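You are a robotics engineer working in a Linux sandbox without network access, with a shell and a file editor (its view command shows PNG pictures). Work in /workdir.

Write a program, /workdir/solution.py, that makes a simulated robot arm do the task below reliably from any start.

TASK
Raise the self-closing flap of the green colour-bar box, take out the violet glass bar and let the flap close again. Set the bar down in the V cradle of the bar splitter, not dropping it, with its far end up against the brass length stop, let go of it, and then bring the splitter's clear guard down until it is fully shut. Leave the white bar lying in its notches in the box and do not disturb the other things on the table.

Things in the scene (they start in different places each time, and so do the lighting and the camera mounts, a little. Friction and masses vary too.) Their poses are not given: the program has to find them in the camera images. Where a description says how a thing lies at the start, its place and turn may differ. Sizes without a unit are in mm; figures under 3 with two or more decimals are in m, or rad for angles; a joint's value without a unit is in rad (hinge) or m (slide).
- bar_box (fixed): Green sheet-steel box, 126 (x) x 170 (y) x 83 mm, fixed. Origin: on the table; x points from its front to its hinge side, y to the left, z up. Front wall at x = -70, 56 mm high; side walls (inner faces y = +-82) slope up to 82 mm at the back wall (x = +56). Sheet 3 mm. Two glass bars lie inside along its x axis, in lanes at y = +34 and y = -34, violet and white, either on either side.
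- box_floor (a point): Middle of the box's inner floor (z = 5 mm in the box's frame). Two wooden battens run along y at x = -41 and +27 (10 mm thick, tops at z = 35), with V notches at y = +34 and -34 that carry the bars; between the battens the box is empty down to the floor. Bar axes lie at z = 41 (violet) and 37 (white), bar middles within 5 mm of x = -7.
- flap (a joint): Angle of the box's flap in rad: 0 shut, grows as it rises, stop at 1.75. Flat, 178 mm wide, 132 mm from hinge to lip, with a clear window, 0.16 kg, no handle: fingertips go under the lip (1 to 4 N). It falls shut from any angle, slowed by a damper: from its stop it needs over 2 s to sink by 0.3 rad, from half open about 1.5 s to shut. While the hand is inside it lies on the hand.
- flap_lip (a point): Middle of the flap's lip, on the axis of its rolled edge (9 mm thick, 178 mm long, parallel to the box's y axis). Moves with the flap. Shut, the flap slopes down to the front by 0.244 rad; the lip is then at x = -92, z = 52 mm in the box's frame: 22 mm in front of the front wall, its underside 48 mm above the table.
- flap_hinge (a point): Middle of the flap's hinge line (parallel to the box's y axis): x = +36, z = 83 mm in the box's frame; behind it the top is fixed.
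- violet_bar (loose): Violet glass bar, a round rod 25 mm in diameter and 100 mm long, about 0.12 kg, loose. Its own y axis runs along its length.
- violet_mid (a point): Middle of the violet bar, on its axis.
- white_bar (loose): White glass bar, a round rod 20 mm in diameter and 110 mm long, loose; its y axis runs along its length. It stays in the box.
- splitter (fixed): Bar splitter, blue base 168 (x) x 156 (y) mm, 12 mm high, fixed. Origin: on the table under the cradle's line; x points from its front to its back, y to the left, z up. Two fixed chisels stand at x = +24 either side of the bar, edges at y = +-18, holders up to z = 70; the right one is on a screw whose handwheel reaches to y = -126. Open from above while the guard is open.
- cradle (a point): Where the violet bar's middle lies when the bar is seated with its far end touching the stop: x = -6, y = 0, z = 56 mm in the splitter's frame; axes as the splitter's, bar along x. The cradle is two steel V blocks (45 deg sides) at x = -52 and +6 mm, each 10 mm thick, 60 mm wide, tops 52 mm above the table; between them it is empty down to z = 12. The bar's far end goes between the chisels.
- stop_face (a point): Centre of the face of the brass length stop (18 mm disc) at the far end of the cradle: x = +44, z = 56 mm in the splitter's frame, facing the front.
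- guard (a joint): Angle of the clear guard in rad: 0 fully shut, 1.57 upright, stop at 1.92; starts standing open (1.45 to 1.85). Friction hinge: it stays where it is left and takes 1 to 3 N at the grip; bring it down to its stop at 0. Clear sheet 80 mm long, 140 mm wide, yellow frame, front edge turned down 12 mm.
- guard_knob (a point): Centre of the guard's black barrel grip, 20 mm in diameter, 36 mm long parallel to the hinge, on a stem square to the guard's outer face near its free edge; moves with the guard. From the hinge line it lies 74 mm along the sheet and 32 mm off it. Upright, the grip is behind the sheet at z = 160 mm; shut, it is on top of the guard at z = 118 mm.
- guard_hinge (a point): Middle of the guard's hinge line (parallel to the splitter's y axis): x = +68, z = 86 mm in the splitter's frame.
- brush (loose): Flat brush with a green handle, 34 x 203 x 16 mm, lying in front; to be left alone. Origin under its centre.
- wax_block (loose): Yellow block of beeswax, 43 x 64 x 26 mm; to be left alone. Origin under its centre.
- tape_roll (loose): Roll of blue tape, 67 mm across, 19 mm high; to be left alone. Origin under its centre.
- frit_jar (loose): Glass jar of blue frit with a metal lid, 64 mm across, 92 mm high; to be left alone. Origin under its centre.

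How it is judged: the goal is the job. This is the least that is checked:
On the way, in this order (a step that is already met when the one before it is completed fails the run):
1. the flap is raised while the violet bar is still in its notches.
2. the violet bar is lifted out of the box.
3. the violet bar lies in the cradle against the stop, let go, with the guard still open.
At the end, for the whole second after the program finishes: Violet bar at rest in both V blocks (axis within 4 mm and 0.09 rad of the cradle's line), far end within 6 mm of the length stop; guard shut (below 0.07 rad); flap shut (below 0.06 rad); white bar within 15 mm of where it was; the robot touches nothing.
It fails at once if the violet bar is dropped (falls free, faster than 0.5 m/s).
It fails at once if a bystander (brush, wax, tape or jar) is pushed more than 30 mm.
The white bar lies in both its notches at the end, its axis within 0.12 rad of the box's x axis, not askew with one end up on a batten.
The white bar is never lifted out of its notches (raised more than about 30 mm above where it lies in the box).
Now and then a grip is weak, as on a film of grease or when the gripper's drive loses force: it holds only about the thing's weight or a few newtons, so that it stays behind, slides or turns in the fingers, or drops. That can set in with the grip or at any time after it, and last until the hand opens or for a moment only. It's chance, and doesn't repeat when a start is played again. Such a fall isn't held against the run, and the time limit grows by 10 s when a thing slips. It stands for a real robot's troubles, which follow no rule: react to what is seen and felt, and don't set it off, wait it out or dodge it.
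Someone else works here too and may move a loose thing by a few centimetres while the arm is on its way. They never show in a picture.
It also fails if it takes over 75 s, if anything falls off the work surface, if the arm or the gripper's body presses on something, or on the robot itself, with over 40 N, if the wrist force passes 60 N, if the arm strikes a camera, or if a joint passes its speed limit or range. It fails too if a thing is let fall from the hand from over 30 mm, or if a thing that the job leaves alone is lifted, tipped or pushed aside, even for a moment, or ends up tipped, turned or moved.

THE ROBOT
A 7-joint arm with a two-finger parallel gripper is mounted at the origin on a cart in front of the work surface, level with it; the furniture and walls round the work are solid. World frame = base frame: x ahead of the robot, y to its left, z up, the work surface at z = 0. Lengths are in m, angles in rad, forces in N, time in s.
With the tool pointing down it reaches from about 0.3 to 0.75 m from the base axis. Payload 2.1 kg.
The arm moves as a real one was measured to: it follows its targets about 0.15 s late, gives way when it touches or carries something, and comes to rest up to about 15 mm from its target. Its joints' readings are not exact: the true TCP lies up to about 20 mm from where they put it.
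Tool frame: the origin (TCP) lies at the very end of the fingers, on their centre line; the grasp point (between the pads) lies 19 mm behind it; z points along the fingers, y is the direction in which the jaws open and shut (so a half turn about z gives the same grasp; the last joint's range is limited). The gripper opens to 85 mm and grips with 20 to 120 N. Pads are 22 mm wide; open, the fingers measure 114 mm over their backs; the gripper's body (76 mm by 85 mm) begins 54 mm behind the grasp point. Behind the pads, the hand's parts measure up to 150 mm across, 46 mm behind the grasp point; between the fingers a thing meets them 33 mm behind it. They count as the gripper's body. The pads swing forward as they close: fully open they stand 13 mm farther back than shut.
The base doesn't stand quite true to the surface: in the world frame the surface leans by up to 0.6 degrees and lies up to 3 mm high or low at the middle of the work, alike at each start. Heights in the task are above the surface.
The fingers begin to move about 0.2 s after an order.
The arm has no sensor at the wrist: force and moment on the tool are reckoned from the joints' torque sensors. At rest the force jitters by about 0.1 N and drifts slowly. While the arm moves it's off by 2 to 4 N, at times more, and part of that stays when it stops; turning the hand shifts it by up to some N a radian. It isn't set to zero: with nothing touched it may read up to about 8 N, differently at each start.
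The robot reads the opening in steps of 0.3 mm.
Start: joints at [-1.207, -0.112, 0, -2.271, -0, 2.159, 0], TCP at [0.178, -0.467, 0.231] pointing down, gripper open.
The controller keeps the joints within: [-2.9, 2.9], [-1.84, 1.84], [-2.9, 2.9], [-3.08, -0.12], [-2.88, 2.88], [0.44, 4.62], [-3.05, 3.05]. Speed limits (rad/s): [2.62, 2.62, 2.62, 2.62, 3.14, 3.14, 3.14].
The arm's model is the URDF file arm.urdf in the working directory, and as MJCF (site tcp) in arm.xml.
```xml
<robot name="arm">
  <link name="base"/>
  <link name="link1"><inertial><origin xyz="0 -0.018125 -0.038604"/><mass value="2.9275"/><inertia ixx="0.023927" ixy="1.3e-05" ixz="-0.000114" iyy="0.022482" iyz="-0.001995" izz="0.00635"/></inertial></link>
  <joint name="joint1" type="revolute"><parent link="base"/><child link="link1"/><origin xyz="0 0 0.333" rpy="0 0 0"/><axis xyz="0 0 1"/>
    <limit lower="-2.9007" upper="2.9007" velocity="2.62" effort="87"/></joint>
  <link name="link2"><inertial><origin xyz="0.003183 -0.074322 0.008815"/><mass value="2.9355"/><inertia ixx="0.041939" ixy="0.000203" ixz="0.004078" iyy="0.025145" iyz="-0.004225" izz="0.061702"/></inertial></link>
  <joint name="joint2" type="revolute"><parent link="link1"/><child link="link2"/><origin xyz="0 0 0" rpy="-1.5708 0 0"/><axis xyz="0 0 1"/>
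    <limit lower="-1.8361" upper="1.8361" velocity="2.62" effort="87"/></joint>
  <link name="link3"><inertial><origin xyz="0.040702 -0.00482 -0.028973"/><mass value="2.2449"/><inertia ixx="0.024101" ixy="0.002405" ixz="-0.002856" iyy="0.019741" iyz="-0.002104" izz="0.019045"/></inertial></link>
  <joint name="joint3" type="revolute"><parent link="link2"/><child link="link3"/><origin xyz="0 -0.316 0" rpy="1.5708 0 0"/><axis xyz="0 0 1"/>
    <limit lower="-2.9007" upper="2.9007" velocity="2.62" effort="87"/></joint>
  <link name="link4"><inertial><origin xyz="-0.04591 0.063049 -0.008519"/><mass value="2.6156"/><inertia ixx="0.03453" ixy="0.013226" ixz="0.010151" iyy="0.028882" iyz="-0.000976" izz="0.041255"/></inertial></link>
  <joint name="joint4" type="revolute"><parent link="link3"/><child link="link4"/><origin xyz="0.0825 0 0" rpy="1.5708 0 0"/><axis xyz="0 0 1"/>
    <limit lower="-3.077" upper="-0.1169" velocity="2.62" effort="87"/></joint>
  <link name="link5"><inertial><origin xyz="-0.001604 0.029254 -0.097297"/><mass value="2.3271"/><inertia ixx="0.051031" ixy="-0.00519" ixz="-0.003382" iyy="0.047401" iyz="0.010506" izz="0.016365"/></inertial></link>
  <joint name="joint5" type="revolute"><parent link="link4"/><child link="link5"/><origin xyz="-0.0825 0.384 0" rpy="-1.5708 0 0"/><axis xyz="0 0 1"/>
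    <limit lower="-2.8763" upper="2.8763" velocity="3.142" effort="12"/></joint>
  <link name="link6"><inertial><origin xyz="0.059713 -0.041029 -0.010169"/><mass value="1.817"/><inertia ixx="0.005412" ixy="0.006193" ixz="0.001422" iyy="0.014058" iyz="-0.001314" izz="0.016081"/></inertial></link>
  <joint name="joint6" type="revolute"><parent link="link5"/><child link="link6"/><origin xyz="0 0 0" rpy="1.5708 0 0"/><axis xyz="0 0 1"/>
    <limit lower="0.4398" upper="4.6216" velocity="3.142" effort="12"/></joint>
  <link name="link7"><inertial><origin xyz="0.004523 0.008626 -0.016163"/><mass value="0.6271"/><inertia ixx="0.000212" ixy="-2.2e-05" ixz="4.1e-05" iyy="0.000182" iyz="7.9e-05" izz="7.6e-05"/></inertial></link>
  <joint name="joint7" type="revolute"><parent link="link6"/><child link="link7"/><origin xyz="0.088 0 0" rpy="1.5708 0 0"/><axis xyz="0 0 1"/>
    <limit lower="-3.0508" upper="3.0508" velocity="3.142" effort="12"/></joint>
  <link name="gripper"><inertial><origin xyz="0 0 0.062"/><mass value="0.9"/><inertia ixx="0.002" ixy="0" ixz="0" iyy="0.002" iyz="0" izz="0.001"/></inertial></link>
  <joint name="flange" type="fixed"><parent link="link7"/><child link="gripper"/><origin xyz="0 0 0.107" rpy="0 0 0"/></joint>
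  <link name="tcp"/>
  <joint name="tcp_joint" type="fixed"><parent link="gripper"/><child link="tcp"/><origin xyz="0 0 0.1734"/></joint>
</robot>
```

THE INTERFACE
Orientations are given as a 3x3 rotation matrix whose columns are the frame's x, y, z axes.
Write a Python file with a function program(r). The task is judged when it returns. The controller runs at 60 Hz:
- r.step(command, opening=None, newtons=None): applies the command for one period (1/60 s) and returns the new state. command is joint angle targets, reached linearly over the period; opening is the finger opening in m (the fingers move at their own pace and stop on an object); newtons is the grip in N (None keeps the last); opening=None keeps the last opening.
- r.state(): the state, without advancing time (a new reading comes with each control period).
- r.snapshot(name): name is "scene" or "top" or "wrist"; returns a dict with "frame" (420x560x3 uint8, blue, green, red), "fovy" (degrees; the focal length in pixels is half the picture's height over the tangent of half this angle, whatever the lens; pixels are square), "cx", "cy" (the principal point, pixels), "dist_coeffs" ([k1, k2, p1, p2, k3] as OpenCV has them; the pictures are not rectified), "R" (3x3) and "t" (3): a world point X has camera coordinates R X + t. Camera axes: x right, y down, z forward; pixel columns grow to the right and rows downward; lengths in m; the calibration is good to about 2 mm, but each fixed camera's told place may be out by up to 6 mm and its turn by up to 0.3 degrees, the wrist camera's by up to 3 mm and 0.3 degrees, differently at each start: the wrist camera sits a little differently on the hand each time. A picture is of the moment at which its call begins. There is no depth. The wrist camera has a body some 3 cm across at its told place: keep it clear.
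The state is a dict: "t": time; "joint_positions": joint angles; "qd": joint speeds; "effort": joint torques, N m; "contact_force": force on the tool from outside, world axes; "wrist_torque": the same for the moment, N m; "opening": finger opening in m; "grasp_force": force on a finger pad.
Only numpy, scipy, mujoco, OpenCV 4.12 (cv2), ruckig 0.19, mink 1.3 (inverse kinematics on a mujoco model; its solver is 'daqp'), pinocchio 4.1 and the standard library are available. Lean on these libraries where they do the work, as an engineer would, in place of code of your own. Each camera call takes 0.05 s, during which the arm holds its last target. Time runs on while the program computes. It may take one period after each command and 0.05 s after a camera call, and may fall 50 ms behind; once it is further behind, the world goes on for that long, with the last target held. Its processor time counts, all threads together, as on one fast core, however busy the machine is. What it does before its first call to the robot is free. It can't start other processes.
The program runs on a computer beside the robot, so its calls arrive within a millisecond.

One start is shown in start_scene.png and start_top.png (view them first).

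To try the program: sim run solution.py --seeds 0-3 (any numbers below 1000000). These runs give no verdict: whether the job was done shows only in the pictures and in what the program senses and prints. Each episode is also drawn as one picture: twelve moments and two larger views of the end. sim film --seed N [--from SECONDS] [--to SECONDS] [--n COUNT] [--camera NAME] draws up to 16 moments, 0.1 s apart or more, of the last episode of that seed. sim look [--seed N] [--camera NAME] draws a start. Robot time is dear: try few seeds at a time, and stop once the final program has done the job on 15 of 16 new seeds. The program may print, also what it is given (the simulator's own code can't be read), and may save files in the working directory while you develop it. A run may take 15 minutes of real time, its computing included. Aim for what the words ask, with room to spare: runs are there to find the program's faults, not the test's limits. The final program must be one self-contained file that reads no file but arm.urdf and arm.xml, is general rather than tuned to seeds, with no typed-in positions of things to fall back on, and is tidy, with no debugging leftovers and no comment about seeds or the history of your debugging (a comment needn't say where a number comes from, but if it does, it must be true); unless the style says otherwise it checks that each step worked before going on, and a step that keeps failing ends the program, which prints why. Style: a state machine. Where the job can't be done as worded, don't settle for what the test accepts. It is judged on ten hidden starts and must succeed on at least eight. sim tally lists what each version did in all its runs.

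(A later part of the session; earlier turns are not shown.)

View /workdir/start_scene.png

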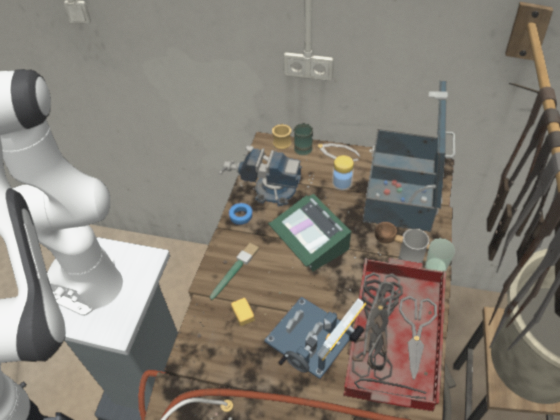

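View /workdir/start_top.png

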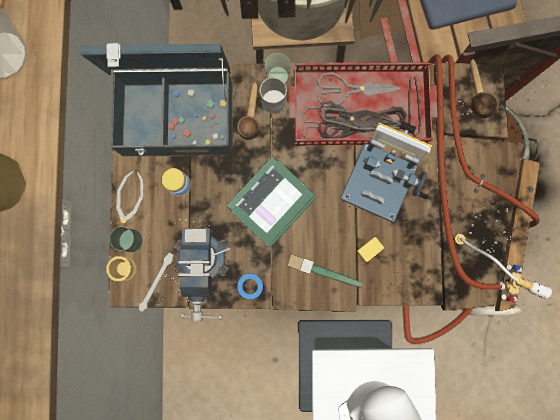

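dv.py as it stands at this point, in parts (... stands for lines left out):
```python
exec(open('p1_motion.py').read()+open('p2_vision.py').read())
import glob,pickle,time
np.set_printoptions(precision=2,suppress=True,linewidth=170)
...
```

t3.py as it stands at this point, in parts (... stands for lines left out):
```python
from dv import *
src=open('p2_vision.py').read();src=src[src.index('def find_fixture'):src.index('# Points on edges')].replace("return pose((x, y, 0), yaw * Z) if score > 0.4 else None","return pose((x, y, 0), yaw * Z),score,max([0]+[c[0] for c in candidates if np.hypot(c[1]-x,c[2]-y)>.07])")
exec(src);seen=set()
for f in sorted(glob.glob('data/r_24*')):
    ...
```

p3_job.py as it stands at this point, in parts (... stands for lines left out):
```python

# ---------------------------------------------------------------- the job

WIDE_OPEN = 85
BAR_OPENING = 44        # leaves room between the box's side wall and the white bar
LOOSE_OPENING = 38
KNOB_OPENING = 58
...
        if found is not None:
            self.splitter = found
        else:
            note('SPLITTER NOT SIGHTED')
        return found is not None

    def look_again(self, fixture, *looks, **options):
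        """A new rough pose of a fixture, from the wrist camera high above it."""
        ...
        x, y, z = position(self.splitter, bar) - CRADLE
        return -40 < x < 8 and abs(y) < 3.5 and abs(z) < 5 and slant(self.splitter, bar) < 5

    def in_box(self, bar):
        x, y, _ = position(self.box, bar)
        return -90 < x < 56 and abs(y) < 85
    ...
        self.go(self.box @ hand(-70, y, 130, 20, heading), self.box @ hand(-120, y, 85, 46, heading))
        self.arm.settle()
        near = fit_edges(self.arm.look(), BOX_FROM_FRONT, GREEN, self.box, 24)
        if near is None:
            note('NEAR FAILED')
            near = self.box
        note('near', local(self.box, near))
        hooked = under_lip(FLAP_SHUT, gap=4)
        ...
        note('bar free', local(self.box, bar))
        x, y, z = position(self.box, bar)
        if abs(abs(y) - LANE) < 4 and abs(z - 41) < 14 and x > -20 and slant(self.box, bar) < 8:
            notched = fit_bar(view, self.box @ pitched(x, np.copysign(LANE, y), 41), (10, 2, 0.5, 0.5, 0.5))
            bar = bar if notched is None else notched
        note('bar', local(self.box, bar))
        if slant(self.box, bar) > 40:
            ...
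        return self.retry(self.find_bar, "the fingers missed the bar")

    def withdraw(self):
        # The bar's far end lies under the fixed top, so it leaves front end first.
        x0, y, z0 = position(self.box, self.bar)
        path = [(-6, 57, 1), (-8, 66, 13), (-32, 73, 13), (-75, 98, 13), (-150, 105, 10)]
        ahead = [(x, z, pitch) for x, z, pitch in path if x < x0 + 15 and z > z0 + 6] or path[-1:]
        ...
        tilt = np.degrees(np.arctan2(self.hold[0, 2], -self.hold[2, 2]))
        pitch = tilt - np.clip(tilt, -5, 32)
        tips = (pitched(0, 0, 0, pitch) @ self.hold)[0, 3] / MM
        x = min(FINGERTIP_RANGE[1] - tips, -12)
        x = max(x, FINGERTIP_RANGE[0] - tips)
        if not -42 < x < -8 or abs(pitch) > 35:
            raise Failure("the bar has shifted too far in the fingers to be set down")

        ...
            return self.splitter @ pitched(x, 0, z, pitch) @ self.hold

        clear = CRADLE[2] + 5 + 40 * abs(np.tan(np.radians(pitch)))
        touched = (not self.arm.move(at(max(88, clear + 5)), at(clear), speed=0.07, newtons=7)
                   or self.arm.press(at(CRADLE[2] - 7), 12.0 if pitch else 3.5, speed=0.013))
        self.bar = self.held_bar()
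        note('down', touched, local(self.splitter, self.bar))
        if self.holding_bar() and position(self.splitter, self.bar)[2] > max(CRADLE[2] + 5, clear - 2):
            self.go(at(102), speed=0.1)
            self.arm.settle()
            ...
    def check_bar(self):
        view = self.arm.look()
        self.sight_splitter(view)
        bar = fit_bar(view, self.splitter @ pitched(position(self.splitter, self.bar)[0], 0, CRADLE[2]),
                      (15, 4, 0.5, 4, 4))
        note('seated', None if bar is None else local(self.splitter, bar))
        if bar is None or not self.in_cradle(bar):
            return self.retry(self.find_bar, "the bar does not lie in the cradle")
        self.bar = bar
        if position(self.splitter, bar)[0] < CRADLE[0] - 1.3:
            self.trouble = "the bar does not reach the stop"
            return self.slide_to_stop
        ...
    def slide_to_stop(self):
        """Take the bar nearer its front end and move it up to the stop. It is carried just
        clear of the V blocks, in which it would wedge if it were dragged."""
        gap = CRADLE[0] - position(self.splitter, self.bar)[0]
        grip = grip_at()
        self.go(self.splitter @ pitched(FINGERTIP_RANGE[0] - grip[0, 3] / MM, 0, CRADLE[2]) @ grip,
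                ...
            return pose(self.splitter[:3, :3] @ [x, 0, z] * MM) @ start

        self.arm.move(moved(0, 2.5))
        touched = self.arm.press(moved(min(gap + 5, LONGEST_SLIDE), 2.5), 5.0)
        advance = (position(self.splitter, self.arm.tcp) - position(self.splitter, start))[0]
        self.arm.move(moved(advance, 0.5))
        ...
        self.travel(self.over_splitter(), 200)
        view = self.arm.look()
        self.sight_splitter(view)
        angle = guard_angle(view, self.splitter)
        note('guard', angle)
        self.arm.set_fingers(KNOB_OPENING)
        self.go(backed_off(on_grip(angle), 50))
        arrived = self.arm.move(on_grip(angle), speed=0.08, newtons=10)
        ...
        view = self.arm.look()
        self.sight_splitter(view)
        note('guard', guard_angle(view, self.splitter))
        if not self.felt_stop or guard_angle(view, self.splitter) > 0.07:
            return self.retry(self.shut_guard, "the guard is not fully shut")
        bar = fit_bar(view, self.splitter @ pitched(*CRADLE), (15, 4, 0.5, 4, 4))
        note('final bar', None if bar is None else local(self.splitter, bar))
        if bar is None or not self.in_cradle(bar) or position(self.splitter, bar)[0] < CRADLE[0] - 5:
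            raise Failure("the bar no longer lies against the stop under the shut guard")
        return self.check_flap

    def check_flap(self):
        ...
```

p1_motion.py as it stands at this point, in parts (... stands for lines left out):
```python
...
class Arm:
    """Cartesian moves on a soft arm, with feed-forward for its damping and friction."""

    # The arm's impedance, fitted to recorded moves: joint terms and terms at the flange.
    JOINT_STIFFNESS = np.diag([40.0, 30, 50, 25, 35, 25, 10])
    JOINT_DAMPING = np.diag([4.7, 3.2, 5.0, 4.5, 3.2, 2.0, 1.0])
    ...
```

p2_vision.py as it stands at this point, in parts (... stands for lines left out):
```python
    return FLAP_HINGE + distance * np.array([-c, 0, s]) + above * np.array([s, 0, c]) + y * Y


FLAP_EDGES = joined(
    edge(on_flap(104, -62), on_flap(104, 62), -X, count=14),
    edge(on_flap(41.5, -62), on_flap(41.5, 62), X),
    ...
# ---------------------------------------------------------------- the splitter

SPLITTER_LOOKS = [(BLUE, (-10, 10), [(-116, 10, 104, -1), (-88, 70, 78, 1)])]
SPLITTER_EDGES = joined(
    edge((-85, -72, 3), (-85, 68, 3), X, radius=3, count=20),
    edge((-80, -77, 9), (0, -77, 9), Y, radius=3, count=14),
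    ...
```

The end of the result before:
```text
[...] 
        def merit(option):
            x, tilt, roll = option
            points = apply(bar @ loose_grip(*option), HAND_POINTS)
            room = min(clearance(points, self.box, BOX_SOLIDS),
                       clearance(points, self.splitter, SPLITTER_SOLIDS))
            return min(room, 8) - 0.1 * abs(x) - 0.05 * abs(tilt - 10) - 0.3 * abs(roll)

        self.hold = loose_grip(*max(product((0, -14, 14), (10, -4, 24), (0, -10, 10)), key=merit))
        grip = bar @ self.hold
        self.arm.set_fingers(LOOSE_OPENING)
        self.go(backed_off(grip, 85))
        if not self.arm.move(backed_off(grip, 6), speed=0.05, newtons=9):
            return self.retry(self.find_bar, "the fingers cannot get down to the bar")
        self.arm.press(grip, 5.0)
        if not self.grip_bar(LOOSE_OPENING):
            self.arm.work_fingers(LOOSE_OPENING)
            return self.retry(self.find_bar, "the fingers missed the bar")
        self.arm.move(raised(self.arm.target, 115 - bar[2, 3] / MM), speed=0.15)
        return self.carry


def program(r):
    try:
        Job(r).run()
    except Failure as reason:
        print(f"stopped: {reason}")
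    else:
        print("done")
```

```bash
cd /workdir; python3 - <<'E'
import re
s=open('p1_motion.py').read()+open('p2_vision.py').read()+open('p3_job.py').read()
s=s.replace("        else:\n            note('SPLITTER NOT SIGHTED')\n","")
s=re.sub(r"^ *note\(.*\n","",s,flags=re.M)
def rep(a,b):
    global s
    assert a in s,a
    s=s.replace(a,b)
rep("    # The arm's impedance, fitted to recorded moves: joint terms and terms at the flange.","    # A model of the arm's impedance that matches recorded moves, in the joints and at the flange.")
rep("""        touched = (not self.arm.move(at(max(88, clear + 5)), at(clear), speed=0.07, newtons=7)
                   or self.arm.press(at(CRADLE[2] - 7), 12.0 if pitch else 3.5, speed=0.013))
        self.bar = self.held_bar()
        if self.holding_bar() and position(self.splitter, self.bar)[2] > max(CRADLE[2] + 5, clear - 2):
""","""        if self.arm.move(at(max(88, clear + 5)), at(clear), speed=0.07, newtons=7):
            self.arm.press(at(CRADLE[2] - 7), 12.0 if pitch else 3.5, speed=0.013)
        self.bar = self.held_bar()
        if self.holding_bar() and position(self.splitter, self.bar)[2] > clear:
""")
rep("        touched = self.arm.press(moved","        self.arm.press(moved")
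rep("""        if near is None:
            near = self.box
""","""        if near is None:    # the flap is propped ajar, or its edges are hidden
            near = self.box
""")
rep("""        if not self.felt_stop or guard_angle(view, self.splitter) > 0.07:
""","""        angle = guard_angle(view, self.splitter)
        if not self.felt_stop or angle > 0.07:
""")
rep("""        if bar is None or not self.in_cradle(bar) or position(self.splitter, bar)[0] < CRADLE[0] - 5:
            raise Failure("the bar no longer lies against the stop under the shut guard")
""","""        if bar is None or not self.in_cradle(bar) or self.gap_to_stop(bar) > 5:
            raise Failure("the bar no longer lies against the stop under the shut guard")
        print(f"         guard at {angle:.2f} rad, bar {self.gap_to_stop(bar):.1f} mm from the stop")
""")
rep("    def in_box(self, bar):","""    def gap_to_stop(self, bar):
        return CRADLE[0] - position(self.splitter, bar)[0]

    def in_box(self, bar):""")
rep("if position(self.splitter, bar)[0] < CRADLE[0] - 1.3:","if self.gap_to_stop(bar) > 1.3:")
rep("gap = CRADLE[0] - position(self.splitter, self.bar)[0]","gap = self.gap_to_stop(self.bar)")
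rep("""        bar = fit_bar(view, self.splitter @ pitched(position(self.splitter, self.bar)[0], 0, CRADLE[2]),
                      (15, 4, 0.5, 4, 4))
""","""        x = position(self.splitter, self.bar)[0]
        bar = fit_bar(view, self.splitter @ pitched(x, 0, CRADLE[2]), (15, 4, 0.5, 4, 4))
""")
rep("""            notched = fit_bar(view, self.box @ pitched(x, np.copysign(LANE, y), 41), (10, 2, 0.5, 0.5, 0.5))
""","""            # The notches fix the bar's height and turn better than one picture does.
            in_lane = self.box @ pitched(x, np.copysign(LANE, y), 41)
            notched = fit_bar(view, in_lane, (10, 2, 0.5, 0.5, 0.5))
""")
rep("""        # The bar's far end lies under the fixed top, so it leaves front end first.
""","""        # The bar's far end lies under the fixed top, so it leaves front end first. It rises
        # before it pitches, or the flap's lip would catch on the back of the hand.
""")
rep("WIDE_OPEN = 85\n","# Openings are in mm, grips in N, tilts in degrees.\nWIDE_OPEN = 85\n")
rep("FLAP_EDGES = joined(","# The window's four edges and the flap's sides.\nFLAP_EDGES = joined(")
rep("SPLITTER_EDGES = joined(","# The base's front and sides, its two front washers and the V blocks' far edges.\nSPLITTER_EDGES = joined(")
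rep("""        x = min(FINGERTIP_RANGE[1] - tips, -12)
        x = max(x, FINGERTIP_RANGE[0] - tips)
""","""        # The bar comes down short of the stop, with the fingertips between the V blocks.
        x = np.clip(-12, FINGERTIP_RANGE[0] - tips, FINGERTIP_RANGE[1] - tips)
""")
open('solution.py','w').write(s)
E
sed -n 1,520p solution.py; awk 'length>110' solution.py; grep -n "note(" solution.py; sim run solution.py --seeds 100-107
```

```text
"""Take the violet bar out of the flap box, seat it in the splitter and shut the guard.

The top camera finds the two fixtures roughly. Before each close move the wrist camera
fits their edges, so that the errors of the joint readings cancel. The job itself is the
state machine in Job. Poses are 4x4 matrices in m; fixture geometry is written in mm.
"""
from collections import Counter, deque, namedtuple
from itertools import product

import cv2
import mink
import mujoco
import numpy as np
from ruckig import InputParameter, Ruckig, Trajectory
from scipy.interpolate import CubicSpline, PchipInterpolator
from scipy.optimize import least_squares
from scipy.spatial.transform import Rotation

cv2.setNumThreads(1)

DT = 1 / 60
MM = 1e-3
X, Y, Z = np.eye(3)


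class Failure(Exception):
    """The job cannot go on."""


# ---------------------------------------------------------------- geometry

def pose(p=(0, 0, 0), rotvec=(0, 0, 0)):
    T = np.eye(4)
    T[:3, :3] = Rotation.from_rotvec(rotvec).as_matrix()
    T[:3, 3] = p
    return T


def apply(T, points):
    return points @ T[:3, :3].T + T[:3, 3]


def unit(v):
    return v / np.linalg.norm(v, axis=-1, keepdims=True)


def pitched(x, y, z, pitch=0.0):
    """A pose in a fixture's frame (mm), its front end raised by pitch degrees."""
    return pose(np.array([x, y, z]) * MM, np.radians(pitch) * Y)


def hand(x, y, z, tilt=0.0, heading=0.0):
    """TCP pose in a fixture's frame (mm, degrees), with the camera on the front side.
    tilt leans the hand to the front, so that the fingers point down and to the back;
    heading skews them sideways until they point that way when seen from above."""
    skew = np.arctan(np.sin(np.radians(tilt)) * np.tan(np.radians(heading)))
    return pitched(x, y, z, -tilt) @ pose(rotvec=(np.pi + skew) * X)


def local(frame, T):
    return np.linalg.inv(frame) @ T


def along(centre, axis):
    """The pose at centre whose x is axis and whose y is level."""
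    T = pose(centre)
    side = unit(np.cross(Z, axis))
    T[:3, :3] = np.column_stack([axis, side, np.cross(axis, side)])
    return T


# ---------------------------------------------------------------- arm

class Arm:
    """Cartesian moves on a soft arm, with feed-forward for its damping and friction."""

    # A model of the arm's impedance that matches recorded moves, in the joints and at the flange.
    JOINT_STIFFNESS = np.diag([40.0, 30, 50, 25, 35, 25, 10])
    JOINT_DAMPING = np.diag([4.7, 3.2, 5.0, 4.5, 3.2, 2.0, 1.0])
    FLANGE_STIFFNESS = np.diag([730.0] * 3 + [14.0] * 3)
    FLANGE_DAMPING = np.diag([37.0] * 3 + [1.7] * 3)
    FRICTION = np.array([0.78, 1.45, 0.77, 0.94, 0.77, 0.87, 0.47])
    STEADY_TORQUE = np.array([-0.2, -1.5, -0.25, 0.75, 0, 0, 0])
    DELAY_STEPS = 4
    # True joint angles less their readings, fitted to wrist pictures of the fixtures.
    JOINT_OFFSETS = np.array([0.7, 4.2, 11.6, -4.4, 23.3, -15.4, -7.6]) * 1e-3
    JOINT_SPEED = 1.4
    JOINT_ACCELERATION = 8.0

    def __init__(self, robot):
        self.model = mujoco.MjModel.from_xml_path("arm.xml")
        self.data = mujoco.MjData(self.model)
        self.config = mink.Configuration(self.model)
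        self.reach = mink.FrameTask("tcp", "site", position_cost=1.0, orientation_cost=0.3)
        # Keeps the arm near its upright plane and the wrist from flipping over.
        self.posture = mink.PostureTask(self.model, np.array([1.5, 0, 1.5, 0, 5, 0, 0]) * 1e-3)
        self.limits = [mink.ConfigurationLimit(self.model, min_distance_from_limits=0.08)]
        self.robot = robot
        self.state = robot.state()
        self.q = self.joints
        self.history = deque([self.q] * (self.DELAY_STEPS + 1), self.DELAY_STEPS + 1)
        self.trim = np.zeros(7)
        self.forces = deque([self.state["contact_force"]], 6)

    @property
    def force(self):
        return np.mean(self.forces, axis=0)

    @property
    def joints(self):
        return self.state["joint_positions"] + self.JOINT_OFFSETS

    @property
    def opening(self):
        return self.state["opening"] / MM

    @property
    def tcp(self):
        return self.fk(self.joints)

    @property
    def target(self):
        return self.fk(self.q)

    def fk(self, q):
        self.data.qpos[:] = q
        mujoco.mj_kinematics(self.model, self.data)
        T = np.eye(4)
        T[:3, :3] = self.data.site_xmat[0].reshape(3, 3)
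        T[:3, 3] = self.data.site_xpos[0]
        return T

    def ik(self, T, seed, keep_posture=False):
        """Joint angles for T near seed, in the best posture unless seed's is to be kept."""
        tasks = [self.reach] if keep_posture else [self.reach, self.posture]
        self.config.update(seed)
        self.reach.set_target(mink.SE3.from_matrix(T))
        self.posture.set_target(np.r_[np.arctan2(T[1, 3], T[0, 3]), np.zeros(6)])
        for _ in range(30):
            v = mink.solve_ik(self.config, tasks, 1.0, "daqp", damping=3e-5, limits=self.limits)
            self.config.integrate_inplace(v, min(1.0, 0.2 / (np.abs(v).max() + 1e-9)))
            if np.abs(v).max() < 2e-3:
                break
        if np.linalg.norm(self.reach.compute_error(self.config)[:3]) > 3 * MM:
            raise Failure(f"the point {np.round(T[:3, 3], 3)} is out of reach")
        return self.config.q.copy()

    def step(self, qd=np.zeros(7), qdd=np.zeros(7), soft=False, **fingers):
        """One period towards self.q. A soft step does not fight a position error."""
        model, data = self.model, self.data
        data.qpos[:] = self.q
        mujoco.mj_forward(model, data)
        J, inertial = np.zeros((6, 7)), np.zeros(7)
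        flange = model.body("gripper").id
        mujoco.mj_jacBody(model, data, J[:3], J[3:], flange)
        mujoco.mj_mulM(model, data, inertial, qdd)
        stiffness = self.JOINT_STIFFNESS + J.T @ self.FLANGE_STIFFNESS @ J
        damping = self.JOINT_DAMPING + J.T @ self.FLANGE_DAMPING @ J

        error = np.zeros(7) if soft else self.history[0] - self.joints
        self.trim += DT * (2.0 * stiffness @ error - 1.5 * self.trim)
        self.trim = np.clip(self.trim, -1.5 * self.FRICTION, 1.5 * self.FRICTION)
        torque = (inertial + damping @ qd + self.STEADY_TORQUE + self.trim
                  + self.FRICTION * np.tanh(qd / 0.015 + error / 0.005))
        command = self.q + np.linalg.solve(stiffness, torque) + 0.3 * error
        self.state = self.robot.step(command - self.JOINT_OFFSETS, **fingers)
        self.history.append(self.q)
        self.forces.append(self.state["contact_force"])

    def look(self):
        """A wrist picture, its pose corrected for the joint offsets."""
        self.state = self.robot.state()
        correction = self.fk(self.state["joint_positions"]) @ np.linalg.inv(self.tcp)
        return View(self.robot.snapshot("wrist"), correction)

    def wait(self, seconds):
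        for _ in range(round(seconds / DT)):
            self.step()

    def settle(self):
        for i in range(40):
            self.step()
            off = np.linalg.norm(self.tcp[:3, 3] - self.target[:3, 3])
            if i > 7 and off < 1.5 * MM and np.abs(self.state["qd"]).max() < 0.015:
                break

    def relax(self):
        """Take the pose the arm is really in as its target."""
        self.q = self.joints
        self.history.extend([self.q] * self.history.maxlen)
        self.trim[:] = 0
        self.wait(0.2)

    def set_fingers(self, opening, newtons=None):
        """Order an opening (mm) without waiting for it."""
        self.step(opening=opening * MM, newtons=newtons)

    def work_fingers(self, opening, newtons=None):
        """Grip or let go gently, and wait until the fingers have stopped."""
        start = self.opening
        readings = deque(maxlen=8)
        for i in range(150):
            ordered = start + np.clip(opening - start, -1.2 * i, 1.2 * i)
            self.step(soft=True, opening=ordered * MM, newtons=newtons)
            readings.append(self.opening)
            if i > 22 and np.ptp(readings) < 0.4:
                break
        self.step(soft=True, opening=opening * MM)

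    def press(self, T, newtons, speed=0.02):
        """Creep towards T until something pushes back, then ease off. True on contact."""
        rest = self.force
        way = unit(T[:3, 3] - self.tcp[:3, 3])

        def pushed_back():
            return (rest - self.force) @ way > newtons

        if not self.move(T, speed=speed, until=pushed_back):
            return True
        for _ in range(15):
            self.step()
            touched = pushed_back()
            if touched:
                break
        self.relax()
        return touched

    def move(self, *poses, speed=0.3, newtons=22.0, until=None):
        """Pass smoothly through the poses. Returns False if the move was cut short,
        by until() or by a force of over newtons."""
        start = self.target
        knots = np.array([
            np.r_[T[:3, 3], 0.2 * Rotation.from_matrix(T[:3, :3] @ start[:3, :3].T).as_rotvec()]
            for T in (start, *poses)])
        length = np.r_[0, np.cumsum(np.linalg.norm(np.diff(knots, axis=0), axis=1) + 1e-4)]
        curve = PchipInterpolator(length, knots)

        def pose_at(s):
            knot = curve(s)
            T = pose(knot[:3], knot[3:] / 0.2)
            T[:3, :3] = T[:3, :3] @ start[:3, :3]
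            return T

        short = length[-1] < 60 * MM    # too short to rearrange the elbow on the way
        samples, joints = [0.0], [self.q]
        for s in np.linspace(0, length[-1], int(np.clip(length[-1] / 0.012, 3, 30)))[1:]:
            goal = self.ik(pose_at(s), joints[-1], keep_posture=short)
            # Where the elbow swings far, extra samples keep the hand on its path.
            for left in range(int(np.abs(goal - joints[-1]).max() / 0.12) + 1, 1, -1):
                samples.append(samples[-1] + (s - samples[-1]) / left)
                seed = joints[-1] + (goal - joints[-1]) / left
                joints.append(self.ik(pose_at(samples[-1]), seed, keep_posture=True))
            samples.append(s)
            joints.append(goal)
        return self._follow(joints, np.diff(samples) / speed, newtons, until)

    def swing(self, T):
        """A long move through free space, straight in the joints."""
        goal = self.ik(T, self.q + np.r_[np.arctan2(T[1, 3], T[0, 3]) - self.q[0], np.zeros(6)])
        return self._follow([self.q, goal], DT)

    def _follow(self, joints, intervals, newtons=22.0, until=None):
        """Run through joint samples, intervals seconds apart unless a joint needs longer."""
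        strides = np.diff(joints, axis=0)
        bends = np.abs(np.diff(strides, axis=0)).max(axis=1)
        bends = np.maximum(np.r_[0, bends], np.r_[bends, 0])
        durations = np.sqrt(intervals ** 2 + (np.abs(strides).max(axis=1) / self.JOINT_SPEED) ** 2
                            + bends / self.JOINT_ACCELERATION)
        path = CubicSpline(np.r_[0, np.cumsum(durations)], joints)
        limits = InputParameter(1)
        limits.current_position, limits.target_position = [0.0], [path.x[-1]]
        limits.max_velocity, limits.max_acceleration, limits.max_jerk = [1.0], [3.5], [25.0]
        timing = Trajectory(1)
        Ruckig(1).calculate(limits, timing)
        times = np.arange(-1, timing.duration / DT + 2) * DT
        q = path([timing.at_time(t)[0][0] for t in np.clip(times, 0, timing.duration)])
        qd = np.gradient(q, DT, axis=0)
        qdd = np.clip(np.gradient(qd, DT, axis=0), -6, 6)

        rest = self.force
        for k in range(1, len(q)):
            self.q = q[k]
            self.step(qd[k], qdd[k])
            if np.linalg.norm(self.force - rest) > newtons or (until and until()):
                self.relax()
                return False
        return True


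# ---------------------------------------------------------------- vision

# Weights on blue, green and red that make a colour stand out from wood, steel and white.
GREEN = np.array([-0.5, 1.0, -0.5])
BLUE = np.array([1.0, 0.0, -1.0])
VIOLET = np.array([0.5, -1.0, 0.5])
YELLOW = np.array([-1.0, 0.5, 0.5])
GREY = np.full(3, 1 / 3)

FINGER_ROW = 248    # the fingers fill much of the wrist picture below this row


class View:
    """One picture with its calibration."""

    def __init__(self, shot, correction=np.eye(4)):
        self.image = shot["frame"]
        self.focal = self.image.shape[0] / 2 / np.tan(np.radians(shot["fovy"]) / 2)
        self.centre = np.array([shot["cx"], shot["cy"]])
        self.distortion = np.array(shot["dist_coeffs"], float)
        self.R = shot["R"] @ correction[:3, :3]
        self.t = shot["R"] @ correction[:3, 3] + shot["t"]
        self.eye = -self.R.T @ self.t

    def project(self, points):
        p = points @ self.R.T + self.t
        xy = p[..., :2] / p[..., 2:]
        r2 = (xy ** 2).sum(axis=-1, keepdims=True)
        k1, k2, _, _, k3 = self.distortion
        return self.focal * xy * (1 + r2 * (k1 + r2 * (k2 + r2 * k3))) + self.centre

    def on_level(self, pixels, height):
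        """Where the pixels' rays meet the horizontal plane at height."""
        xy = ((pixels - self.centre) / self.focal).reshape(-1, 1, 2)
        xy = cv2.undistortPoints(xy, np.eye(3), self.distortion).reshape(-1, 2)
        rays = np.c_[xy, np.ones(len(xy))] @ self.R
        return self.eye + rays * (height - self.eye[2]) / rays[:, 2:]

    def colours(self, pixels):
        """Colours at a two-dimensional array of pixel positions."""
        return cv2.remap(self.image, pixels.astype(np.float32), None, cv2.INTER_LINEAR)


def find_fixture(view, height, layers, apart_from=None):
    """Rough pose of a fixture that is within reach and faces the robot, by template matching
    in a plan view at height (mm). A layer is a colour, the levels between which it comes
    to count, and rectangles (x from, x to, half width, weight) in mm."""
    cell = 4 * MM
    xs, ys = np.meshgrid(np.arange(0.25, 0.85, cell), np.arange(-0.6, 0.6, cell))
    plan = view.colours(view.project(np.dstack([xs, ys, np.full_like(xs, height * MM)])))
    possible = np.hypot(xs, ys) < 0.76
    if apart_from is not None:
        possible &= np.hypot(xs - apart_from[0, 3], ys - apart_from[1, 3]) > 0.15
    lit = plan.max(axis=2) > 60
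    masks = [np.float32(lit * np.interp(plan @ colour, levels, (0, 1))) for colour, levels, _ in layers]
    u, v = np.mgrid[-35:36, -35:36][::-1] * cell / MM
    candidates = []
    for yaw in np.radians(np.arange(-88, 89, 4)):
        x, y = np.cos(yaw) * u + np.sin(yaw) * v, np.cos(yaw) * v - np.sin(yaw) * u
        score = 0
        for mask, (_, _, rectangles) in zip(masks, layers):
            template = np.zeros(x.shape, np.float32)
            for x0, x1, half_width, weight in rectangles:
                template[(x > x0) & (x < x1) & (np.abs(y) < half_width)] = weight
            template /= template[template > 0].sum() * len(layers)
            score = score + cv2.filter2D(mask, -1, template, borderType=cv2.BORDER_CONSTANT)
        score *= possible
        best = score.argmax()
        candidates.append((score.flat[best], xs.flat[best], ys.flat[best], yaw))
    score, x, y, yaw = max(candidates)
    return pose((x, y, 0), yaw * Z) if score > 0.4 else None


# Points on edges, the edges' directions, the side on which the colour lies, and for a
# rounded edge the radius by which its outline stands off these points.
Edges = namedtuple("Edges", "points directions inward radii")


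def edge(a, b, inward, radius=0.0, count=10):
    points = np.linspace(a, b, count) * MM
    return Edges(points, np.tile(unit(points[-1] - points[0]), (count, 1)),
                 np.tile(inward, (count, 1)), np.full(count, radius * MM))


def ring(centre, radius, count=10):
    angles = np.linspace(0, 2 * np.pi, count, endpoint=False)
    outward = np.outer(np.cos(angles), X) + np.outer(np.sin(angles), Y)
    return Edges((centre + radius * outward) * MM, np.cross(Z, outward), outward, np.zeros(count))


def joined(*edges):
    return Edges(*map(np.concatenate, zip(*edges)))


def fit_edges(view, edges, colour, guess, reach):
    """Refine a fixture's pose on its coloured edges, which are sought up to reach pixels
    from where guess puts them. Returns None if too few of them are found."""
    spread = np.array([0.02] * 3 + [0.005, 0.005, 0.05])
    change = np.zeros(6)

    def placed(change):
        return guess @ pose(change[:3], change[3:])

    for stage, span in enumerate((reach, 9, 5, 3)):
        T = placed(change)
        pixels = view.project(apply(T, edges.points))
        tangents = view.project(apply(T, edges.points + MM * edges.directions)) - pixels
        normals = unit(tangents[:, ::-1] * [1, -1])
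        inward = view.project(apply(T, edges.points + MM * edges.inward)) - pixels
        normals *= np.sign((normals * inward).sum(axis=1, keepdims=True))
        stand_off = view.focal * edges.radii / (apply(T, edges.points) @ view.R[2] + view.t[2])
        outline = pixels - stand_off[:, None] * normals

        offsets = np.arange(-span - 2, span + 2.1, 0.5)
        profiles = view.colours(outline[:, None] + offsets[:, None] * normals[:, None]) @ colour
        profiles = cv2.GaussianBlur(profiles, (5, 1), 1.2)
        steps, offsets = profiles[:, 4:] - profiles[:, :-4], offsets[2:-2]
        rows = np.arange(len(steps))
        if stage == 0:
            # All points vote for one common shift of the picture.
            shifts = np.mgrid[-span:span + 1:2, -span:span + 1:2].reshape(2, -1).T
            shifts = shifts[np.linalg.norm(shifts, axis=1) <= span]
            votes = cv2.dilate(np.clip(steps, 0, 25), np.ones((1, 9)))
            peaks = np.rint(2 * (shifts @ normals.T + span)).astype(int)
            peak = peaks[votes[rows, peaks].sum(axis=1).argmax()]
            shift, strength = offsets[peak], votes[rows, peak]
        else:
            peak = (steps * (1 - 0.4 * np.abs(offsets) / span))[:, 2:-2].argmax(axis=1) + 2
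            around = peak[:, None] + np.arange(-2, 3)
            weights = np.clip(steps[rows[:, None], around], 1e-3, None) ** 2
            shift = (weights * offsets[around]).sum(axis=1) / weights.sum(axis=1)
            strength = steps[rows, peak]
        found = pixels + shift[:, None] * normals
        in_view = np.all((outline > 4) & (outline < [view.image.shape[1] - 4, FINGER_ROW]), axis=1)
        used = in_view & (strength > 6)
        if used.sum() < 25:
            return None

        def misfit(change):
            gaps = view.project(apply(placed(change), edges.points[used])) - found[used]
            return (gaps * normals[used]).sum(axis=1)

        change = least_squares(lambda c: np.r_[misfit(c), c / spread], change, x_scale=spread,
                               loss="soft_l1" if stage < 2 else "cauchy", f_scale=0.8, max_nfev=15).x
    agreeing = (np.abs(misfit(change)) < 1.5).sum()
    return placed(change) if agreeing > 0.6 * in_view.sum() else None


# ---------------------------------------------------------------- the box

BOX_LOOKS = [(GREEN, (6, 16), [(-112, 72, 108, -1), (-96, 56, 89, 1), (-68, 36, 68, -0.5)]),
             (GREY, (150, 210), [(10, 36, 68, -1), (-68, 0, 68, 1)])]
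FLAP_HINGE = np.array([36.0, 0, 83])
FLAP_LENGTH = 132
FLAP_SHUT = -14.0   # the flap's slope in degrees, front end up being positive
LANE = 34


def on_flap(distance, y, slope=FLAP_SHUT, above=0.8):
    """The point of the flap's outer face at distance from the hinge, in mm."""
    s, c = np.sin(np.radians(slope)), np.cos(np.radians(slope))
    return FLAP_HINGE + distance * np.array([-c, 0, s]) + above * np.array([s, 0, c]) + y * Y


# The window's four edges and the flap's sides.
FLAP_EDGES = joined(
    edge(on_flap(104, -62), on_flap(104, 62), -X, count=14),
    edge(on_flap(41.5, -62), on_flap(41.5, 62), X),
    *[edge(on_flap(46, 67.5 * s), on_flap(99, 67.5 * s), s * Y) for s in (-1, 1)],
    *[edge(on_flap(30, 89 * s), on_flap(124, 89 * s), -s * Y, count=14) for s in (-1, 1)])
BOX_FROM_ABOVE = joined(FLAP_EDGES, edge((-92, -84, 52), (-92, 84, 52), X, radius=4.5, count=20))
BOX_FROM_FRONT = joined(
    FLAP_EDGES, edge((-70, -80, 0), (-70, 80, 0), Z, count=20),
    *[edge((-70, 85 * s, 4), (-70, 85 * s, 34), -s * Y, count=8) for s in (-1, 1)])


def flap_is_up(view, box):
    """True if the box's green floor shows where the shut flap's bright window would be."""
    floor = np.array([[(x, y, 5) for y in (-8, 0, 8)] for x in (-25, -15, -5)]) * MM
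    return np.median(view.colours(view.project(apply(box, floor))) @ GREEN) > 18


# ---------------------------------------------------------------- the splitter

SPLITTER_LOOKS = [(BLUE, (-10, 10), [(-116, 10, 104, -1), (-88, 70, 78, 1)])]
# The base's front and sides, its two front washers and the V blocks' far edges.
SPLITTER_EDGES = joined(
    edge((-85, -72, 3), (-85, 68, 3), X, radius=3, count=20),
    edge((-80, -77, 9), (0, -77, 9), Y, radius=3, count=14),
    edge((-80, 73, 9), (0, 73, 9), -Y, radius=3, count=14),
    ring((-76, -68, 13), 8.5), ring((-76, 64, 13), 8.5),
    *[edge((-47, 16 * s, 50.6), (-47, 26 * s, 40.6), X, count=5) for s in (-1, 1)],
    *[edge((11, 3 * s, 41.3), (11, 12 * s, 50.3), X, count=4) for s in (-1, 1)])
GUARD_HINGE = np.array([68.0, 0, 86])
CRADLE = np.array([-6.0, 0, 56])


def on_guard(angle, distance, above, y=0.0):
    """The point at distance along the guard's sheet and above its outer face, in mm."""
    s, c = np.sin(angle), np.cos(angle)
    return GUARD_HINGE + (above * s - distance * c) * X + y * Y + (distance * s + above * c) * Z


def guard_angle(view, splitter):
    """The angle that best explains the guard's yellow frame and its black grip."""
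    angles = np.arange(-0.1, 1.95, 0.01)

    def colours(points):
        placed = np.stack([on_guard(angles[:, None], *point) for point in points], axis=1)
        return view.colours(view.project(apply(splitter, placed * MM)))

    rim = colours([(80, 4.3, s * y) for s in (-1, 1) for y in (28, 40, 52, 64)]) @ YELLOW
    sides = colours([(d, 4.3, y) for y in (-66, 66) for d in (25, 45, 65)]) @ YELLOW
    grip = colours([(74 + 8.5 * np.cos(a), 32 + 8.5 * np.sin(a), y)
                    for y in (-14, 14) for a in np.arange(8) * np.pi / 4]) @ GREY
    score = (np.clip(rim, 0, 120).mean(axis=1) + 0.5 * np.clip(sides, 0, 120).mean(axis=1)
             - 2 * np.minimum(grip, 130).mean(axis=1))
    return angles[np.argmax(cv2.GaussianBlur(score[None], (7, 1), 0))]


# ---------------------------------------------------------------- the violet bar

BAR_RADIUS = 12.3 * MM      # of its slightly faceted outline
BAR_LENGTH = 100 * MM


def violet_blob(view, min_area=300):
    """Mask of the largest violet patch in the picture, or None."""
    blue, green, red = cv2.split(cv2.GaussianBlur(view.image, (3, 3), 0).astype(np.float32))
    strength = np.minimum(blue, red) - green
    # A level tied to the most violet pixels leaves out the glow around a bright bar.
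seed 100: ran (41.02 s, 0.43 s of it while the program computed)
  peaks (forces smoothed over 0.04 s; joint_speed as a share of its limit): {'wrist_N': 19.51, 'joint_speed': 0.53}
  printed:
      0.0 s  survey
      2.7 s  inspect_splitter
      2.8 s  inspect_box
      4.8 s  raise_flap
     11.6 s  grip_in_box
     14.0 s  withdraw
     16.4 s  carry
     19.7 s  set_down
     22.4 s  check_bar
     22.4 s  slide_to_stop
     26.7 s  check_bar
     29.2 s  shut_guard
     37.6 s  check_guard
             guard at 0.05 rad, bar -1.5 mm from the stop
     37.8 s  check_flap
    done
seed 101: ran (24.71 s, 0.24 s of it while the program computed)
  peaks (forces smoothed over 0.04 s; joint_speed as a share of its limit): {'wrist_N': 6.48, 'joint_speed': 0.53}
  printed:
      0.0 s  survey
      2.4 s  inspect_splitter
      2.5 s  inspect_box
      4.7 s  raise_flap
     11.6 s  grip_in_box
     14.0 s  withdraw
             the bar slipped out of the fingers
     16.4 s  find_bar
             no camera shows the violet bar
     18.8 s  find_bar
             no camera shows the violet bar
     19.9 s  find_bar
             no camera shows the violet bar
     21.0 s  find_bar
             no camera shows the violet bar
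     22.1 s  find_bar
             no camera shows the violet bar
    stopped: find_bar keeps failing: no camera shows the violet bar
seed 102: ran (41.19 s, 0.26 s of it while the program computed)
  peaks (forces smoothed over 0.04 s; joint_speed as a share of its limit): {'wrist_N': 17.7, 'joint_speed': 0.53}
  printed:
      0.0 s  survey
      2.4 s  inspect_splitter
      2.6 s  inspect_box
      4.8 s  raise_flap
     11.5 s  grip_in_box
     13.9 s  withdraw
     16.2 s  carry
     19.4 s  set_down
     22.1 s  check_bar
     22.1 s  slide_to_stop
     26.3 s  check_bar
     29.1 s  shut_guard
     37.4 s  check_guard
             guard at 0.04 rad, bar -0.4 mm from the stop
     37.7 s  check_flap
    done
seed 103: ran (42.49 s, 0.24 s of it while the program computed)
  peaks (forces smoothed over 0.04 s; joint_speed as a share of its limit): {'wrist_N': 18.57, 'joint_speed': 0.53}
  printed:
      0.0 s  survey
      2.5 s  inspect_splitter
      2.6 s  inspect_box
      5.1 s  raise_flap
     12.9 s  grip_in_box
     15.4 s  withdraw
     17.8 s  carry
     21.1 s  set_down
     23.8 s  check_bar
     23.8 s  slide_to_stop
     28.6 s  check_bar
     30.7 s  shut_guard
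     38.5 s  check_guard
             guard at 0.05 rad, bar -0.7 mm from the stop
     38.8 s  check_flap
    done
seed 104: ran (40.46 s, 0.21 s of it while the program computed)
  peaks (forces smoothed over 0.04 s; joint_speed as a share of its limit): {'wrist_N': 17.77, 'joint_speed': 0.54}
  printed:
      0.0 s  survey
      2.4 s  inspect_splitter
      2.5 s  inspect_box
      4.6 s  raise_flap
     12.3 s  grip_in_box
     14.7 s  withdraw
     17.1 s  carry
     19.9 s  set_down
     22.5 s  check_bar
     22.5 s  slide_to_stop
     26.8 s  check_bar
     28.9 s  shut_guard
     37.0 s  check_guard
             guard at 0.04 rad, bar 0.6 mm from the stop
     37.2 s  check_flap
    done
seed 105: ran (45.72 s, 0.23 s of it while the program computed)
  peaks (forces smoothed over 0.04 s; joint_speed as a share of its limit): {'wrist_N': 20.62, 'joint_speed': 0.53}
  printed:
      0.0 s  survey
      2.4 s  inspect_splitter
      2.5 s  inspect_box
      4.8 s  raise_flap
     11.8 s  grip_in_box
     14.2 s  withdraw
     16.6 s  carry
     19.6 s  set_down
     22.3 s  check_bar
     22.3 s  slide_to_stop
     27.2 s  check_bar
     27.2 s  slide_to_stop
     31.2 s  check_bar
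     33.6 s  shut_guard
     42.0 s  check_guard
             guard at 0.03 rad, bar -0.9 mm from the stop
     42.2 s  check_flap
    done
seed 106: ran (41.57 s, 0.22 s of it while the program computed)
  peaks (forces smoothed over 0.04 s; joint_speed as a share of its limit): {'wrist_N': 17.64, 'joint_speed': 0.53}
  printed:
      0.0 s  survey
      2.4 s  inspect_splitter
      2.5 s  inspect_box
      4.7 s  raise_flap
     11.6 s  grip_in_box
     13.9 s  withdraw
     16.3 s  carry
     19.9 s  set_down
     22.7 s  check_bar
     22.7 s  slide_to_stop
     27.0 s  check_bar
     29.6 s  shut_guard
     38.0 s  check_guard
             guard at 0.03 rad, bar 0.9 mm from the stop
     38.1 s  check_flap
    done
seed 107: ran (51.88 s, 0.2 s of it while the program computed)
  peaks (forces smoothed over 0.04 s; joint_speed as a share of its limit): {'wrist_N': 15.99, 'joint_speed': 0.55}
  printed:
      0.0 s  survey
      2.4 s  inspect_splitter
      2.5 s  inspect_box
      4.8 s  raise_flap
     13.5 s  grip_in_box
     16.9 s  withdraw
     19.5 s  carry
     24.1 s  set_down
     27.2 s  check_bar
     27.2 s  slide_to_stop
     32.0 s  check_bar
     32.0 s  slide_to_stop
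     36.3 s  check_bar
     39.5 s  shut_guard
     48.1 s  check_guard
             guard at 0.03 rad, bar -1.3 mm from the stop
     48.4 s  check_flap
    done
seed 100 drawn, picture: /workdir/pics/film_39_100.png
seed 101 drawn, picture: /workdir/pics/film_39_101.png
seed 102 drawn, picture: /workdir/pics/film_39_102.png
seed 103 drawn, picture: /workdir/pics/film_39_103.png
seed 104 drawn, picture: /workdir/pics/film_39_104.png
seed 105 drawn, picture: /workdir/pics/film_39_105.png
seed 106 drawn, picture: /workdir/pics/film_39_106.png
seed 107 drawn, picture: /workdir/pics/film_39_107.png
8 run
```

View /workdir/pics/film_39_101.png

```bash
cd /workdir; sim film --seed 101 --from 13.8 --to 16.6 --n 12 --camera wrist; cp $(ls -t pics/part_* | head -1) pics/c.png
```

View /workdir/pics/c.png

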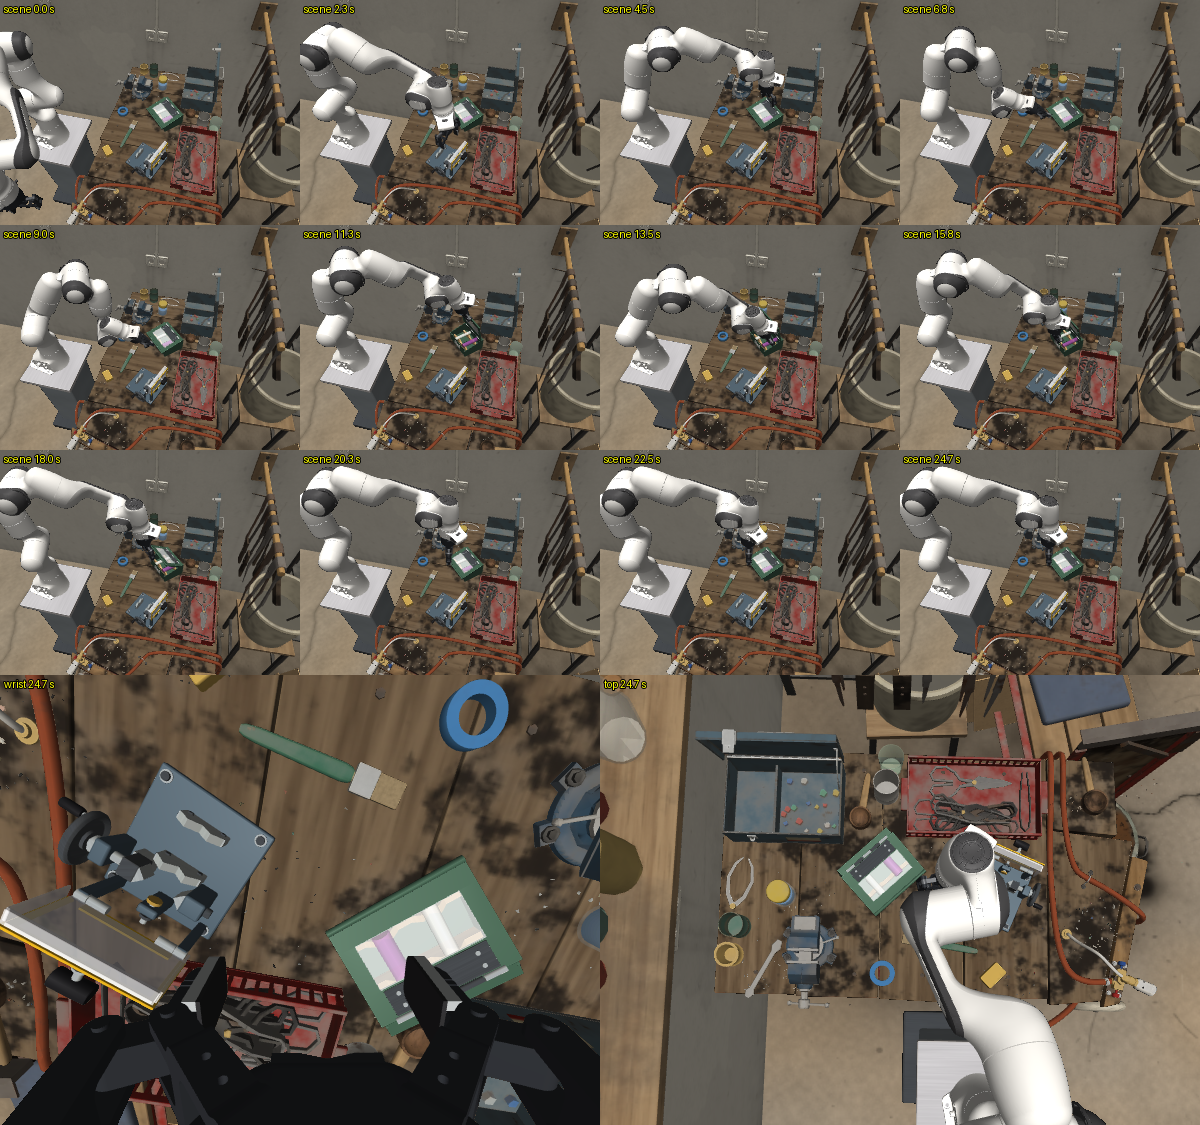

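```text
picture: /workdir/pics/part_2_101.png
```

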